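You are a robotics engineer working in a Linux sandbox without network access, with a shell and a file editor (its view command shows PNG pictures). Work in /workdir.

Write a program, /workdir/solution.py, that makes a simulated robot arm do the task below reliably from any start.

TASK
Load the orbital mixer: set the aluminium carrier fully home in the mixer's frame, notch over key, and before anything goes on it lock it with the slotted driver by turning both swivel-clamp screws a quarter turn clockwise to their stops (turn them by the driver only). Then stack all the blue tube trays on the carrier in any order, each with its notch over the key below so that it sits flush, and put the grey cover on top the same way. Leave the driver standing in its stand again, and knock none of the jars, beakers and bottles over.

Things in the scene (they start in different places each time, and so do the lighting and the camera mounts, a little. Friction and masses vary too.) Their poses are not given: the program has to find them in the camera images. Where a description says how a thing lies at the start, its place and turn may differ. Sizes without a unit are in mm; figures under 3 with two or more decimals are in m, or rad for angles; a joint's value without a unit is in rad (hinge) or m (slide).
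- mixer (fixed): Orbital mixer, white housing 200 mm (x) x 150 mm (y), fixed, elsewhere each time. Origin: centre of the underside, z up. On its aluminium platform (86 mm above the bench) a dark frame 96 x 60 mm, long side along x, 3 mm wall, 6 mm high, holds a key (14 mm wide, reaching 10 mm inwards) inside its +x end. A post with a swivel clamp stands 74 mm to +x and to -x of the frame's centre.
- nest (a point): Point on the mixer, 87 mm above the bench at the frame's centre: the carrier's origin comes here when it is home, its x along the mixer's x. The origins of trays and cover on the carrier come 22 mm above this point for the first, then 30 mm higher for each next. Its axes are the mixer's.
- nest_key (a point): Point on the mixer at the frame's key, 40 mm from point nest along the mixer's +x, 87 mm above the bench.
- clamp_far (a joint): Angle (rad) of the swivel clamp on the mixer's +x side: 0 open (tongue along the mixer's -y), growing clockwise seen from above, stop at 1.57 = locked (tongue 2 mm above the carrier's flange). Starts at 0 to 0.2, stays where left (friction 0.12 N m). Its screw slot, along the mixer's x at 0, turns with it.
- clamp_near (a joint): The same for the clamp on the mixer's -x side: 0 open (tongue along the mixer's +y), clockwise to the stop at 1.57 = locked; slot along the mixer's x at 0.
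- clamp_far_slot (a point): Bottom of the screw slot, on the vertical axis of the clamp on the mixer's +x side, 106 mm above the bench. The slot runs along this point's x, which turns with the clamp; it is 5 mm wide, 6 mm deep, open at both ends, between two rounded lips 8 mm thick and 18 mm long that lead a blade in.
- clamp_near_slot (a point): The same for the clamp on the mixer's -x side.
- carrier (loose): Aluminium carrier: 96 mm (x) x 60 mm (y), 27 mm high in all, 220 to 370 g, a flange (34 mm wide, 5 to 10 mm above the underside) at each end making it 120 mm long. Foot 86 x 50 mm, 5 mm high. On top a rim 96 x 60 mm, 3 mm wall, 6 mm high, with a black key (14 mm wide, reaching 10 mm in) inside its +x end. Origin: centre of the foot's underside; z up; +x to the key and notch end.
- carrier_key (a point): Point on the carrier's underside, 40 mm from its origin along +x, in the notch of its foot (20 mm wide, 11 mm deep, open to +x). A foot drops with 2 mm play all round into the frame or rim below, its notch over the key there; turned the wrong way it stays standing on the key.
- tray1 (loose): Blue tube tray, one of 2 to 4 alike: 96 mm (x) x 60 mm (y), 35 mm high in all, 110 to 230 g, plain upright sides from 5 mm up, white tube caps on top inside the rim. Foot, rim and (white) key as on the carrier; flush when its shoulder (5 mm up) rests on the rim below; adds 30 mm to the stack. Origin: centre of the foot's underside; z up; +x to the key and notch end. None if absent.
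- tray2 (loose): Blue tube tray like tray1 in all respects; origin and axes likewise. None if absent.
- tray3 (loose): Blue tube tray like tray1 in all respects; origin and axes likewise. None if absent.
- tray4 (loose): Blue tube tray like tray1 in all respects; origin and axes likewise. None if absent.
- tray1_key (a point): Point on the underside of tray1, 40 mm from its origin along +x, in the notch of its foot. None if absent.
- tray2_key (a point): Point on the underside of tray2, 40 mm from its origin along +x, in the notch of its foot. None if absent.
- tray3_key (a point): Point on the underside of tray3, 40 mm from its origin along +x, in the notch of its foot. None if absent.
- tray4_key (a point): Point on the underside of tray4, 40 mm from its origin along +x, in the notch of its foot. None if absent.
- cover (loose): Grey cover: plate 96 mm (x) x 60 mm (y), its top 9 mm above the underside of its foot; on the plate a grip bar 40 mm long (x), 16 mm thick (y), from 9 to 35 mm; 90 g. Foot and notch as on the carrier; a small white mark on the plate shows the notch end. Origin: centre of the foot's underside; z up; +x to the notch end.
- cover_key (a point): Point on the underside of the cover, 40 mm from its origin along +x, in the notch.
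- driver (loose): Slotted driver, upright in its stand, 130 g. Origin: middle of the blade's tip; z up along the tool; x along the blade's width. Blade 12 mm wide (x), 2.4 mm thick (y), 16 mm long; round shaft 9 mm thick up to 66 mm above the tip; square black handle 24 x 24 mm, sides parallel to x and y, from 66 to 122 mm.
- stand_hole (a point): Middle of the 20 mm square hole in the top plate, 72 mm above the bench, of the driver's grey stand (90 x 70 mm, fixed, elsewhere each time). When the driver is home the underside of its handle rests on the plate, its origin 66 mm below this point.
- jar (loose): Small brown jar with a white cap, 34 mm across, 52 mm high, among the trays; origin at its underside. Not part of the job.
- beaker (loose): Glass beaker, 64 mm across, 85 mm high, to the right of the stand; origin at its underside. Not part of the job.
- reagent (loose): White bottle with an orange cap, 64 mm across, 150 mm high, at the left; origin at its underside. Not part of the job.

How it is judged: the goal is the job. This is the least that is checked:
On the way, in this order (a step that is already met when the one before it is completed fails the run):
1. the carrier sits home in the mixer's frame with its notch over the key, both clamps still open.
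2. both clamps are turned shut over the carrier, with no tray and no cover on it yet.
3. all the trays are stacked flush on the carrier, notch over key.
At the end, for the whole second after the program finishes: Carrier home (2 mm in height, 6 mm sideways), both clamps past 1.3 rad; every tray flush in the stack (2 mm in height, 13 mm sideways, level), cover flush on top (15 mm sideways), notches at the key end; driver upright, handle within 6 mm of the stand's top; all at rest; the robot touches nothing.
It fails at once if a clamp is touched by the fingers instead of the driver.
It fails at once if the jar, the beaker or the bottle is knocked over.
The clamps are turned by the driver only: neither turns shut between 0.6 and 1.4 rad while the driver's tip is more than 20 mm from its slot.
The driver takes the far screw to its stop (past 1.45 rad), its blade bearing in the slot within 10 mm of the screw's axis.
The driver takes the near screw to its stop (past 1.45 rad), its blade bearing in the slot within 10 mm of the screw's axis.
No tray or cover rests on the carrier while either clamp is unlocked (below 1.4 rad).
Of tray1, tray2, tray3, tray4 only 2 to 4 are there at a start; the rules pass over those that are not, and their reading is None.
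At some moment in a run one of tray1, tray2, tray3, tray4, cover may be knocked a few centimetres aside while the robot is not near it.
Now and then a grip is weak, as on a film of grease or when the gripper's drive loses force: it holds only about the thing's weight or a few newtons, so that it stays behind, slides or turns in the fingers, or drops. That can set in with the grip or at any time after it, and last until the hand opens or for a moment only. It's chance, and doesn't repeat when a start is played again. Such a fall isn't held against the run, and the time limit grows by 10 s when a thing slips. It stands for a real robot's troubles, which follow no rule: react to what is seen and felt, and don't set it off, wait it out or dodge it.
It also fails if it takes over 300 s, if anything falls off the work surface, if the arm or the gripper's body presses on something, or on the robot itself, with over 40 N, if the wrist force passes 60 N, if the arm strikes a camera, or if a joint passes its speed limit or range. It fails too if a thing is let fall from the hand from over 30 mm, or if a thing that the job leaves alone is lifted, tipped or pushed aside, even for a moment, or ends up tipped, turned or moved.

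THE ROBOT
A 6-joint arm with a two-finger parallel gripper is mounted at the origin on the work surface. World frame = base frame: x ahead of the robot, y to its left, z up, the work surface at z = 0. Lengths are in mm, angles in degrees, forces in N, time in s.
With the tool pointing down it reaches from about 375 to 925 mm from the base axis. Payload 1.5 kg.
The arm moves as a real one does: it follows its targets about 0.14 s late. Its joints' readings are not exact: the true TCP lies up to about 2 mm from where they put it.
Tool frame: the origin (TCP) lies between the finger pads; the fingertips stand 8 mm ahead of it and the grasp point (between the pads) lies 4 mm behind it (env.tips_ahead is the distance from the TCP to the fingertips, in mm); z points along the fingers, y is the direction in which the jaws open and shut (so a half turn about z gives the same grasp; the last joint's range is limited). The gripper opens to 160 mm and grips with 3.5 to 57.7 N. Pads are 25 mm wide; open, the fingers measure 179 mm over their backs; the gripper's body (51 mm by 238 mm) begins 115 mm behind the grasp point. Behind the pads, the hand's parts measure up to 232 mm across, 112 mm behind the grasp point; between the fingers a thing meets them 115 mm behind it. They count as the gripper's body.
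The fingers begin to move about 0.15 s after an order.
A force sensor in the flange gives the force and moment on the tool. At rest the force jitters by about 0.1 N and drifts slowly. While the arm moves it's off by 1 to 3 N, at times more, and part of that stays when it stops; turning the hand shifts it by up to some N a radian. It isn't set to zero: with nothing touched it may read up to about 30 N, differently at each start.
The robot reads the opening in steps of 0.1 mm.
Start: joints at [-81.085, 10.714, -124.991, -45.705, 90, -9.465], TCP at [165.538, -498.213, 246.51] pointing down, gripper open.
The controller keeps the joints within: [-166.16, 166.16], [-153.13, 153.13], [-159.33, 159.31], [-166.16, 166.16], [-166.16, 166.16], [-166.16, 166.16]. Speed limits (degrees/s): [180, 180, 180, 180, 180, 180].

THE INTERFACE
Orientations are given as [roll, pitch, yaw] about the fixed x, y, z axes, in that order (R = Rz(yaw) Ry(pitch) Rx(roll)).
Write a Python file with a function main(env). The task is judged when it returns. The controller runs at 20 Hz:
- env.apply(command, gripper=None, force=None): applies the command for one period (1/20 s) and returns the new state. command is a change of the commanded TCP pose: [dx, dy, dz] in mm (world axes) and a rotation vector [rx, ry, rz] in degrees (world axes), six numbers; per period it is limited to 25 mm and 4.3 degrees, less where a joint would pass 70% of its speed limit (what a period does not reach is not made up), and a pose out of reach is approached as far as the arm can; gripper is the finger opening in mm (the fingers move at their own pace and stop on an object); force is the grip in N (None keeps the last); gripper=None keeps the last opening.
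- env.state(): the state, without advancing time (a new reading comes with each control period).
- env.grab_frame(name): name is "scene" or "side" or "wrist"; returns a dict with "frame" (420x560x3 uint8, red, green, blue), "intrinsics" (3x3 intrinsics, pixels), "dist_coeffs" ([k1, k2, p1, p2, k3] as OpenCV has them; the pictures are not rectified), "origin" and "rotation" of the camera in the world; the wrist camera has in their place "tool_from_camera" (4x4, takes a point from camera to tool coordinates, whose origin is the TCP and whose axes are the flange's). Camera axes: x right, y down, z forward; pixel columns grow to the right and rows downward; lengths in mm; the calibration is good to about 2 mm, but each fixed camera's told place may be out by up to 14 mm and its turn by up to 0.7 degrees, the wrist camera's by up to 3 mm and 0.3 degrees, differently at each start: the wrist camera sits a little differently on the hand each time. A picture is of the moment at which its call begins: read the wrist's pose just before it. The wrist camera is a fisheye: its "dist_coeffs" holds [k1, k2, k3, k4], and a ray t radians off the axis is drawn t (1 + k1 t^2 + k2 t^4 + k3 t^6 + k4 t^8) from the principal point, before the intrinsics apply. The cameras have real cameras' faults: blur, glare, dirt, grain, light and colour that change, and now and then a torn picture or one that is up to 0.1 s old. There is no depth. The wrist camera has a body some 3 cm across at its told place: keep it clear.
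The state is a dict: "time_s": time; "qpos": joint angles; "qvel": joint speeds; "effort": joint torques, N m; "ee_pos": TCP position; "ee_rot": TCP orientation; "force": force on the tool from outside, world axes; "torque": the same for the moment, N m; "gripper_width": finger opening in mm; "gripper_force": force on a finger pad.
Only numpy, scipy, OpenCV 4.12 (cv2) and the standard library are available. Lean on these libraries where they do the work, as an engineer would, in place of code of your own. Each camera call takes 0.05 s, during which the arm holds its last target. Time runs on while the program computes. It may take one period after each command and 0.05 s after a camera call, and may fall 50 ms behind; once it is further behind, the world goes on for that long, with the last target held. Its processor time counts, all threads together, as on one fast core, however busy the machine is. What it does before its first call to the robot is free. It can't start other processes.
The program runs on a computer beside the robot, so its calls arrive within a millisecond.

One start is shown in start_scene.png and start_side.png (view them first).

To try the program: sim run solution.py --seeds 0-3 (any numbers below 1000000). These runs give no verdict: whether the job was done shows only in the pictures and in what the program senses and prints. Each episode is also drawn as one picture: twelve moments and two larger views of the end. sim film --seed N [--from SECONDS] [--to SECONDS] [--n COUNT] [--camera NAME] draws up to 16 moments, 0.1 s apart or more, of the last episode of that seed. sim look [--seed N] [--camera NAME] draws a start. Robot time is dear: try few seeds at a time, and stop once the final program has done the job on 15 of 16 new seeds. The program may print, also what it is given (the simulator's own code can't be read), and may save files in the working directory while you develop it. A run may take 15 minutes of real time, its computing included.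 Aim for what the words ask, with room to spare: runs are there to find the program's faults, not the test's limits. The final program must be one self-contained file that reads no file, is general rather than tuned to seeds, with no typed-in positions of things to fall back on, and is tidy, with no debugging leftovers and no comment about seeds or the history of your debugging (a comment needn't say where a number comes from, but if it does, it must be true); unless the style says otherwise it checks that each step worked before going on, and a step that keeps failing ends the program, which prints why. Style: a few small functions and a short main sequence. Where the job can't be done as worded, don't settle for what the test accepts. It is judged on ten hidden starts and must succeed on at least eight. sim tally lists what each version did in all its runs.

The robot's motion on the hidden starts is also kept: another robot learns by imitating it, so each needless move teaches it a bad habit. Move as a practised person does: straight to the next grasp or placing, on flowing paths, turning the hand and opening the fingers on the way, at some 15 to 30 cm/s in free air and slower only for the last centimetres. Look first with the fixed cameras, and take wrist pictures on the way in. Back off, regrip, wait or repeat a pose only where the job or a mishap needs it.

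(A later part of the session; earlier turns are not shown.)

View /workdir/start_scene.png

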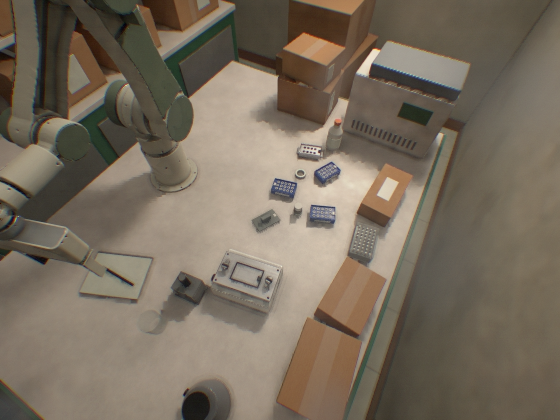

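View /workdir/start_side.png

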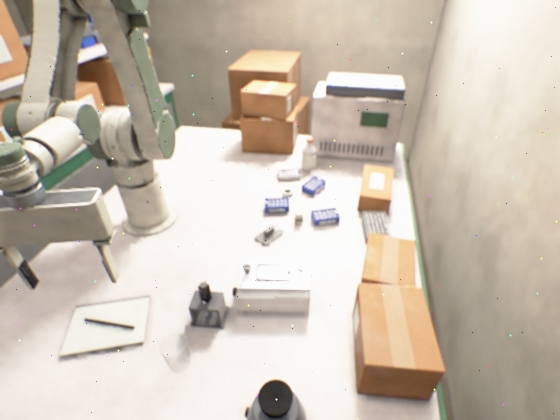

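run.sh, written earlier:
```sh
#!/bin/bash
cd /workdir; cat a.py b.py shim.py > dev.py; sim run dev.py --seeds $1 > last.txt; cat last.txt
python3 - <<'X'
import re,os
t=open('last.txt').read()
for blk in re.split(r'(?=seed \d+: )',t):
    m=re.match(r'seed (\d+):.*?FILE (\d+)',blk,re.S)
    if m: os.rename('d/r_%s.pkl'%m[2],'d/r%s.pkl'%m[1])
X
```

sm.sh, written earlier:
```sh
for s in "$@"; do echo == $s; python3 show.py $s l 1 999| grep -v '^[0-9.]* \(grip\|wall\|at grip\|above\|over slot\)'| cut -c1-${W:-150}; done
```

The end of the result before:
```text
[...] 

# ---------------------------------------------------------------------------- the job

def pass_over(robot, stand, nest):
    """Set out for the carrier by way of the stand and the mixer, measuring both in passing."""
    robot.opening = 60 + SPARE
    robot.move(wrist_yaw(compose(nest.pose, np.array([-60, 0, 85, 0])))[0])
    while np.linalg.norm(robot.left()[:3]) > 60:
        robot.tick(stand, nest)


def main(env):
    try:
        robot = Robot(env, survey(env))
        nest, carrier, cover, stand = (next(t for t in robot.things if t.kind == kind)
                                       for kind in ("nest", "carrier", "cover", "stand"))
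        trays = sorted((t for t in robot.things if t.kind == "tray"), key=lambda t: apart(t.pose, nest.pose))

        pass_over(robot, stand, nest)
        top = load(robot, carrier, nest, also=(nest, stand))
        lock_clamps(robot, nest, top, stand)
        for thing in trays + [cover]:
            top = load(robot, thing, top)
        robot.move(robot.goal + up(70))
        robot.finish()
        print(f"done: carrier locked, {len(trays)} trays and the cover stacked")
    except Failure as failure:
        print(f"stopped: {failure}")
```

```bash
cd /workdir && time sim run solution.py --seeds 200-203 2>&1 | tail -40
```

```text
seed 200: ran (74.96 s, 2.26 s of it while the program computed)
  peaks (forces smoothed over 0.04 s; joint_speed as a share of its limit): {'wrist_N': 10.07, 'joint_speed': 0.44}
  printed:
    done: carrier locked, 3 trays and the cover stacked
seed 201: ran (71.61 s, 2.26 s of it while the program computed)
  peaks (forces smoothed over 0.04 s; joint_speed as a share of its limit): {'wrist_N': 12.02, 'joint_speed': 0.45}
  printed:
    done: carrier locked, 3 trays and the cover stacked
seed 202: ran (85.09 s, 2.39 s of it while the program computed)
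  peaks (forces smoothed over 0.04 s; joint_speed as a share of its limit): {'wrist_N': 9.41, 'joint_speed': 0.42}
  printed:
    carrier: the grip is weak
    tray: the grip is weak
    cover: the grip is weak
    done: carrier locked, 4 trays and the cover stacked
seed 203: ran (85.73 s, 2.27 s of it while the program computed)
  peaks (forces smoothed over 0.04 s; joint_speed as a share of its limit): {'wrist_N': 21.66, 'joint_speed': 0.47}
  printed:
    driver: the grip is weak
    cover: the grip is weak
    done: carrier locked, 4 trays and the cover stacked
seed 200 drawn, picture: /workdir/pics/film_101_200.png
seed 201 drawn, picture: /workdir/pics/film_101_201.png
seed 202 drawn, picture: /workdir/pics/film_101_202.png
seed 203 drawn, picture: /workdir/pics/film_101_203.png
4 run

real	2m13.020s
user	0m0.027s
sys	0m0.004s
```

```bash
cd /workdir && cat > ends.py <<'E'
import sys,cv2,numpy as np,glob
ims=[]
for s in sys.argv[1:]:
    f=sorted(glob.glob(f'pics/film_*_{s}.png'),key=lambda p:int(p.split('_')[1]))[-1]
    im=cv2.imread(f)[675:]
    cv2.putText(im,s,(5,50),0,1,(0,0,255),2)
    ims.append(im)
cv2.imwrite('v.png',np.vstack(ims)); print(ims[0].shape)
E
python3 ends.py 200 201 202 203
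```

View /workdir/v.png

```text
(450, 1200, 3)
```

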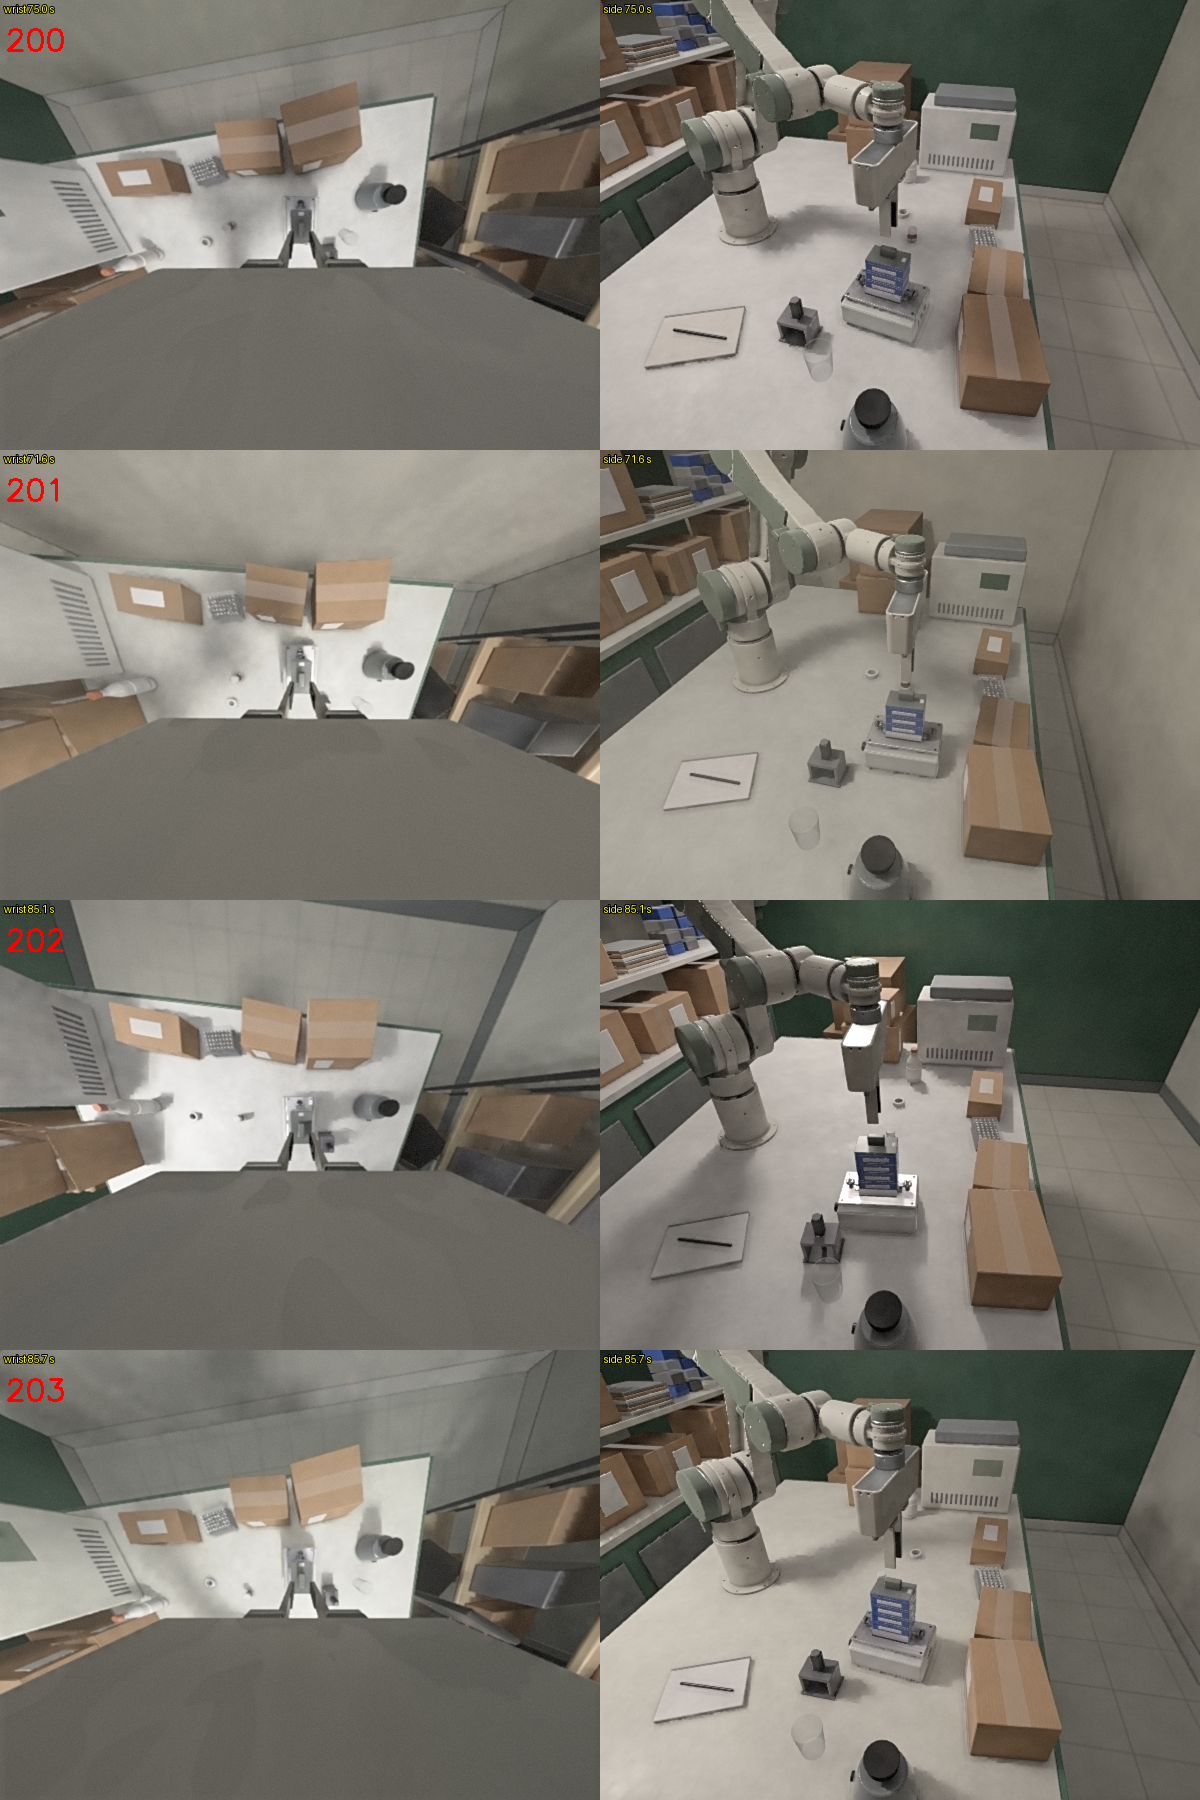

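```bash
cd /workdir && sim run solution.py --seeds 204-209 2>&1 | grep -v drawn; python3 ends.py 204 205 206 207 208 209
```

```text
seed 204: ran (61.5 s, 2.25 s of it while the program computed)
  peaks (forces smoothed over 0.04 s; joint_speed as a share of its limit): {'wrist_N': 8.95, 'joint_speed': 0.5}
  printed:
    done: carrier locked, 2 trays and the cover stacked
seed 205: ran (63.02 s, 2.22 s of it while the program computed)
  peaks (forces smoothed over 0.04 s; joint_speed as a share of its limit): {'wrist_N': 11.04, 'joint_speed': 0.51}
  printed:
    done: carrier locked, 2 trays and the cover stacked
seed 206: ran (63.47 s, 2.27 s of it while the program computed)
  peaks (forces smoothed over 0.04 s; joint_speed as a share of its limit): {'wrist_N': 10.38, 'joint_speed': 0.41}
  printed:
    done: carrier locked, 2 trays and the cover stacked
seed 207: ran (124.63 s, 4.68 s of it while the program computed)
  peaks (forces smoothed over 0.04 s; joint_speed as a share of its limit): {'wrist_N': 12.12, 'joint_speed': 0.55}
  printed:
    tray: the tray does not sit flush
    tray: the tray does not sit flush
    tray: the grip is weak
    tray: the grip is weak
    cover: the cover does not sit flush
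    cover: the cover does not sit flush
    done: carrier locked, 4 trays and the cover stacked
seed 208: ran (61.98 s, 2.33 s of it while the program computed)
  peaks (forces smoothed over 0.04 s; joint_speed as a share of its limit): {'wrist_N': 10.32, 'joint_speed': 0.45}
  printed:
    done: carrier locked, 2 trays and the cover stacked
seed 209: ran (60.18 s, 2.12 s of it while the program computed)
  peaks (forces smoothed over 0.04 s; joint_speed as a share of its limit): {'wrist_N': 11.56, 'joint_speed': 0.44}
  printed:
    done: carrier locked, 2 trays and the cover stacked
6 run
(450, 1200, 3)
```

View /workdir/v.png

```bash
cd /workdir && cat run.sh sm.sh show.py; sim film --seed 207 --from 45 --to 124 --n 16 --camera side
```

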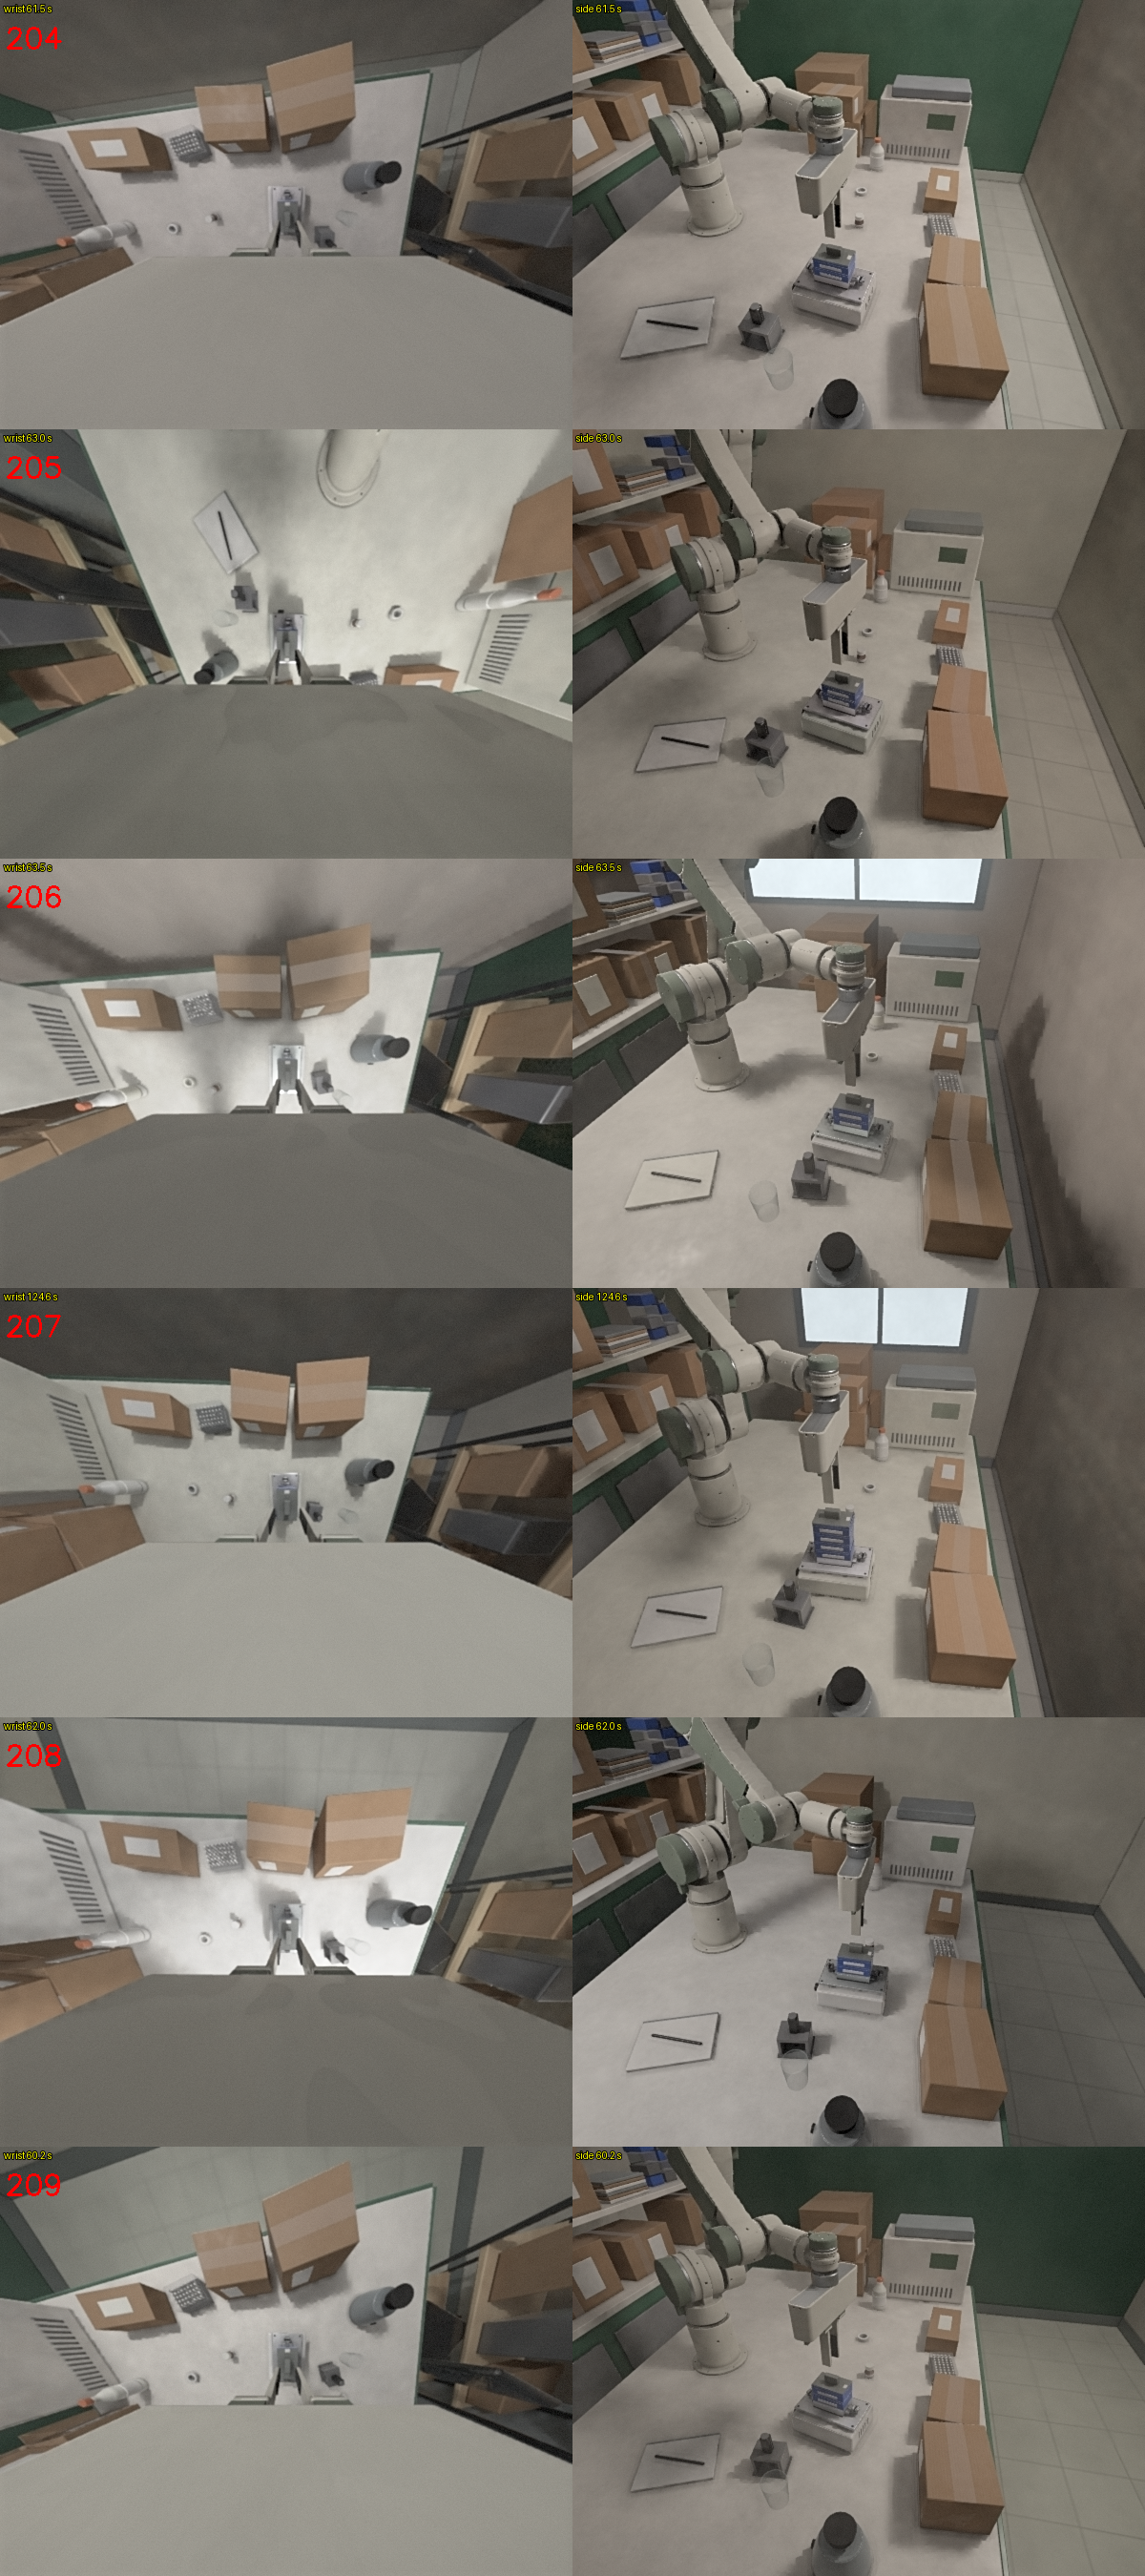

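```text
#!/bin/bash
cd /workdir; cat a.py b.py shim.py $2 > dev.py; sim run dev.py --seeds $1 > last.txt; cat last.txt
python3 - <<'X'
import re,os
t=open('last.txt').read()
for blk in re.split(r'(?=seed \d+: )',t):
    m=re.match(r'seed (\d+):.*?FILE (\d+)',blk,re.S)
    if m: os.rename('d/r_%s.pkl'%m[2],'d/r%s.pkl'%m[1])
X
for s in "$@"; do echo == $s; python3 show.py $s l 1 999| grep -v '^[0-9.]* \(grip\|wall\|at grip\|above\|over slot\)'| cut -c1-${W:-150}; done
import pickle,sys,numpy as np
np.set_printoptions(precision=2, suppress=True, linewidth=250)
r=pickle.load(open('d/r%s.pkl'%sys.argv[1],'rb')); mode=sys.argv[2] if len(sys.argv)>2 else 'l'
t0,t1=(float(x) for x in sys.argv[3:5]) if len(sys.argv)>3 else (0,999)
ev=[]
f=lambda x:'%.2f'%x if isinstance(x,float) else str(x)
if 'l' in mode: ev+=[(t,' '.join(map(f,a))) for t,a in r['log'] if a[0]!='turn' or 'u' in mode]
if 't' in mode: ev+=[(x[0],'     see '+' '.join(map(f,x[1:]))) for x in r['trace']]
if 's' in mode: ev+=[(s['time_s'],'   st %s %.1f F%s T%s w%.1f gf%.1f'%(s['ee_pos'].round(1),s['ee_rot'][2],s['force'].round(1),s['torque'].round(2),s['gripper_width'],s['gripper_force'])) for c,g,fo,s in r['states']]
for t,x in sorted(ev,key=lambda e:e[0]):
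    if t0<=t<=t1: print('%.2f'%t,x)
picture: /workdir/pics/part_1_207.png
```

```bash
cd /workdir && bash run.sh 207 | grep -v drawn; python3 show.py 207 l 1 999 | cut -c1-200
```

View /workdir/pics/part_1_207.png

```text
seed 207: ran (126.97 s, 5.03 s of it while the program computed)
  peaks (forces smoothed over 0.04 s; joint_speed as a share of its limit): {'wrist_N': 11.98, 'joint_speed': 0.54}
  printed:
    tray: the grip is weak
    tray: the tray does not sit flush
    tray: the tray does not sit flush
    cover: the cover slipped from the fingers
    cover: the cover does not sit flush
    cover: the cover does not sit flush
    done: carrier locked, 4 trays and the cover stacked
    END 125.6 FILE 1799226955040056319
1 run
3.83 grip carrier [486.64 340.82   0.   -24.  ] (np.float64(42.3625501059183), array([ 0.,  0., 17.,  0.]), 60)
7.48 at grip carrier [-0.68  0.05  0.63  0.03] [480.12 338.59   0.   -25.58] [-0.88  1.33 -0.35 -0.04 -0.    0.42]
11.38 above [-0.64  1.27 15.08  0.04] held [ -0.14   0.   -17.6   -0.08] False below [ 513.83 -238.46   86.95    2.14] [-0.95  1.17 -0.25 -0.07  0.04  0.49]
12.13 landed None True [ 0.18 -0.02  0.19  0.02]
12.43 placed 2 True [ 0.9  -0.55 -0.02 -0.02]
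14.48 at grip stand [-0.19  1.06 -0.23  0.05] [ 429.06 -384.84    0.     -4.51] [-0.94  1.17 -0.27 -0.07  0.03  0.49]
15.78 driver 23.79 [  0.     0.   -85.33   0.  ]
18.28 over slot [ -2.68   0.   -85.33   0.  ] [-1.03  1.23 -0.33 -0.05  0.04  0.49]
19.28 landed None True [ 0.79 -0.44 -0.39 -0.  ]
21.68 stop True 121.01 3.76 [-0.36  0.6   0.07] [0.05 0.05 0.04 0.03 0.03 0.04 0.03 0.03 0.03 0.06 0.07 0.09 0.04 0.07] 23.79
25.18 over slot [ -4.39   0.   -85.33   0.  ] [-2.72  1.38 -0.21 -0.02 -0.05  0.55]
26.18 landed None True [ 0.9  -0.65 -0.43  0.  ]
28.53 stop True 120.02 1.00 [ 0.26 -0.07  0.13] [0.06 0.05 0.06 0.04 0.04 0.04 0.03 0.04 0.04 0.04 0.06 0.08 0.11 0.13] 23.79
32.63 landed None False [-0.1  -0.06 -4.02 -0.01]
34.13 driver home [ 0.92 -1.26 -0.07 -0.01]
34.43 grip tray [ 459.71  -55.58    0.   -162.  ] (np.float64(322.1339686088025), array([ 0.,  0., 18.,  0.]), 60)
38.88 at grip tray [ 1.52 -0.22  2.    0.04] [ 458.32  -54.42    0.06 -164.31] [-2.65  1.39 -0.13 -0.02 -0.07  0.55]
39.68 REGRIP
45.48 above [-1.21  0.98 16.06 -0.18] held [  1.16   0.04 -19.61  -0.47] False below [ 511.6  -239.41   86.75    2.48] [-3.81  1.68  0.03  0.04  0.07  0.51]
46.28 landed None True [ 0.31 -0.11 -0.29  0.01]
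46.58 placed 2 True [ 1.11 -0.88  0.01 -0.11]
46.58 grip tray [643.1   82.09   0.   -78.  ] (np.float64(162.98230669353885), array([ 0.,  0., 18.,  0.]), 60)
49.76 at grip tray [-0.53 -0.11  0.5  -0.  ] [641.91  82.8    0.04 -75.54] [-3.79  1.69  0.07  0.04  0.06  0.51]
52.51 above [ 0.52  0.35 18.29 -0.21] held [ -0.22  -0.04 -18.53   0.15] False below [ 513.11 -240.    109.14    2.15] [-3.93  1.91  0.12  0.09  0.09  0.54]
53.26 landed None True [ 0.17 -0.01  0.16  0.03]
53.56 placed 2 True [ 0.85 -0.59 -0.1   0.01]
53.56 grip tray [504.87 147.23   0.   150.  ] (np.float64(297.32656873223857), array([ 0.,  0., 18.,  0.]), 60)
58.30 at grip tray [-1.08 -0.08 -0.05  0.02] [503.78 146.11   0.09 150.08] [-3.91  1.91  0.11  0.1   0.08  0.54]
62.25 above [ 0.38  0.92 27.44 -0.25] held [  0.29  -0.06 -18.62  -0.54] True below [ 513.97 -240.57  138.9     2.16] [-3.82  1.83 -0.17  0.08  0.07  0.54]
63.50 landed None True [ 1.21 -0.05  6.72 -0.41]
63.75 placed 2 False [-0.12 -0.49  0.04 -0.44]
65.65 felt top True 1.32
65.65 MISHAP the tray does not sit flush
66.65 find_again [(np.float32(0.83664834), array([ 514.15, -243.83,  169.  ,    0.  ])), (np.float32(0.56267846), array([ 504.15, -246.33,  139.  ,    0.  ])), (np.float32(0.3793332), array([ 484.15, 
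66.65 grip tray [ 514.15 -243.83  172.      0.  ] (np.float64(81.90904494126589), array([ 0.,  0., 18.,  0.]), 60)
68.61 at grip tray [-0.32  0.18  0.41  0.01] [ 513.38 -245.07  171.91    1.54] [-3.81  1.83 -0.19  0.08  0.07  0.54]
71.86 above [ 0.45  0.5  26.98  0.01] held [ -0.84  -0.94 -18.48  -0.68] True below [ 509.47 -244.32  139.23    2.46] [-3.92  1.51 -0.17  0.06  0.11  0.49]
73.46 landed None True [ 0.61 -0.24  2.76 -0.01]
73.71 placed 2 False [-0.37 -0.52  0.13 -0.14]
75.61 felt top True 1.84
75.61 MISHAP the tray does not sit flush
76.61 find_again [(np.float32(0.83340144), array([ 509.94, -243.45,  169.  ,    0.  ])), (np.float32(0.510326), array([ 502.44, -245.95,  139.  ,    0.  ])), (np.float32(0.3834194), array([ 482.44, -2
76.61 grip tray [ 509.94 -243.45  172.      0.  ] (np.float64(96.44013018624044), array([ 0.,  0., 18.,  0.]), 60)
78.52 at grip tray [-0.28  0.16  0.42 -0.01] [ 511.23 -244.42  171.88    2.65] [-3.92  1.5  -0.17  0.06  0.11  0.49]
81.37 above [ 0.35  0.52 26.75 -0.01] held [ -0.63   0.1  -19.1    0.06] True below [ 509.43 -244.39  139.34    2.55] [-3.82  1.56 -0.36  0.07  0.09  0.49]
82.97 landed None True [ 0.19 -0.08  2.19 -0.04]
83.27 placed 2 False [-0.27 -0.41 -0.02 -0.03]
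85.42 felt top True -1.08
85.42 grip tray [638.62 268.45   0.02   8.18] (np.float64(13.121839357698438), array([ 0.,  0., 18.,  0.]), 60)
88.82 at grip tray [-0.55 -0.18  0.41  0.01] [638.98 267.92   0.11   7.95] [-3.82  1.47 -0.34  0.05  0.1   0.49]
92.27 above [ 0.22  0.74 14.09  0.04] held [ -0.3    0.04 -18.34   0.23] False below [ 511.83 -245.    169.01    2.94] [-3.88  1.51 -0.31  0.05  0.09  0.51]
93.02 landed None True [0.24 0.07 0.21 0.03]
93.32 placed 2 True [ 0.7  -0.46  0.02 -0.08]
93.32 grip cover [609.71 -82.99  -0.    84.31] (np.float64(165.02990548653761), array([ 0.,  0., 21.,  0.]), 16)
96.40 at grip cover [ 0.09 -0.51  0.93 -0.02] [608.54 -82.39  -0.02  83.61] [-3.85  1.42 -0.27  0.01  0.07  0.53]
97.95 MISHAP the cover slipped from the fingers
99.15 find_again [(np.float32(0.9435183), array([607.44, -72.42,   0.  ,  78.  ])), (np.float32(0.92984104), array([607.44, -69.92,  30.  ,  78.  ])), (np.float32(0.6151709), array([ 512.44, -162.42, 
99.15 grip cover [607.44 -72.42   0.    78.  ] (np.float64(82.89015783073427), array([ 0.,  0., 21.,  0.]), 16)
100.86 at grip cover [-0.45 -0.08  0.98 -0.01] [608.59 -73.71  -0.01  80.54] [-3.79  1.36 -0.25 -0.01  0.06  0.52]
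104.37 above [ 0.02  1.48 22.72  0.37] held [ -0.04  -0.08 -21.82  -0.29] False below [ 512.55 -245.42  199.02    2.86] [-3.81  1.35 -0.21 -0.01  0.06  0.52]
105.82 landed None True [ 0.86 -0.71 -0.4  -0.  ]
106.12 placed 3 True [ 1.9   3.33  0.03 -6.11]
106.12 MISHAP the cover does not sit flush
107.32 find_again [(np.float32(0.71129173), array([ 512.31, -240.5 ,  229.  ,    0.  ])), (np.float32(0.62318707), array([ 554.81, -215.5 ,    0.  ,  -72.  ])), (np.float32(0.61924416), array([ 574.81
107.32 grip cover [ 512.31 -240.5   232.      0.  ] (np.float64(13.224171391510481), array([ 0.,  0., 21.,  0.]), 16)
109.67 at grip cover [-0.39  0.18  0.3   0.02] [ 514.13 -244.61  232.06    0.82] [-3.82  1.35 -0.18 -0.01  0.06  0.52]
112.52 above [ 0.18  0.45 33.14  0.19] held [  1.3   -0.01 -21.33   0.05] True below [ 512.12 -244.73  199.13    2.39] [-3.81  1.39 -0.14  0.01  0.06  0.51]
114.37 landed None True [ 0.59 -0.69  7.88  0.15]
114.62 placed 2 False [-0.46  2.    0.04 -4.65]
114.62 MISHAP the cover does not sit flush
115.77 find_again [(np.float32(0.79973966), array([ 512.98, -240.38,  229.  ,    0.  ])), (np.float32(0.65185213), array([ 557.98, -215.38,    0.  ,  -78.  ])), (np.float32(0.65840197), array([ 510.48
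115.77 grip cover [ 512.98 -240.38  232.61    0.  ] (np.float64(7.921939932829352), array([ 0.,  0., 21.,  0.]), 16)
117.80 at grip cover [-0.45  0.54  0.11 -0.  ] [ 512.03 -243.69  232.64   -0.93] [-3.82  1.4  -0.13  0.01  0.06  0.51]
120.65 above [ 0.46  0.18 32.87  0.24] held [ -0.22  -0.04 -21.09   0.04] True below [ 512.15 -244.33  199.23    1.81] [-3.82  1.43 -0.09  0.02  0.06  0.51]
122.75 landed None True [ 0.14 -0.25  4.01  0.21]
123.00 placed 2 False [ 0.97  0.58  0.01 -1.27]
124.90 felt top True -1.16
```

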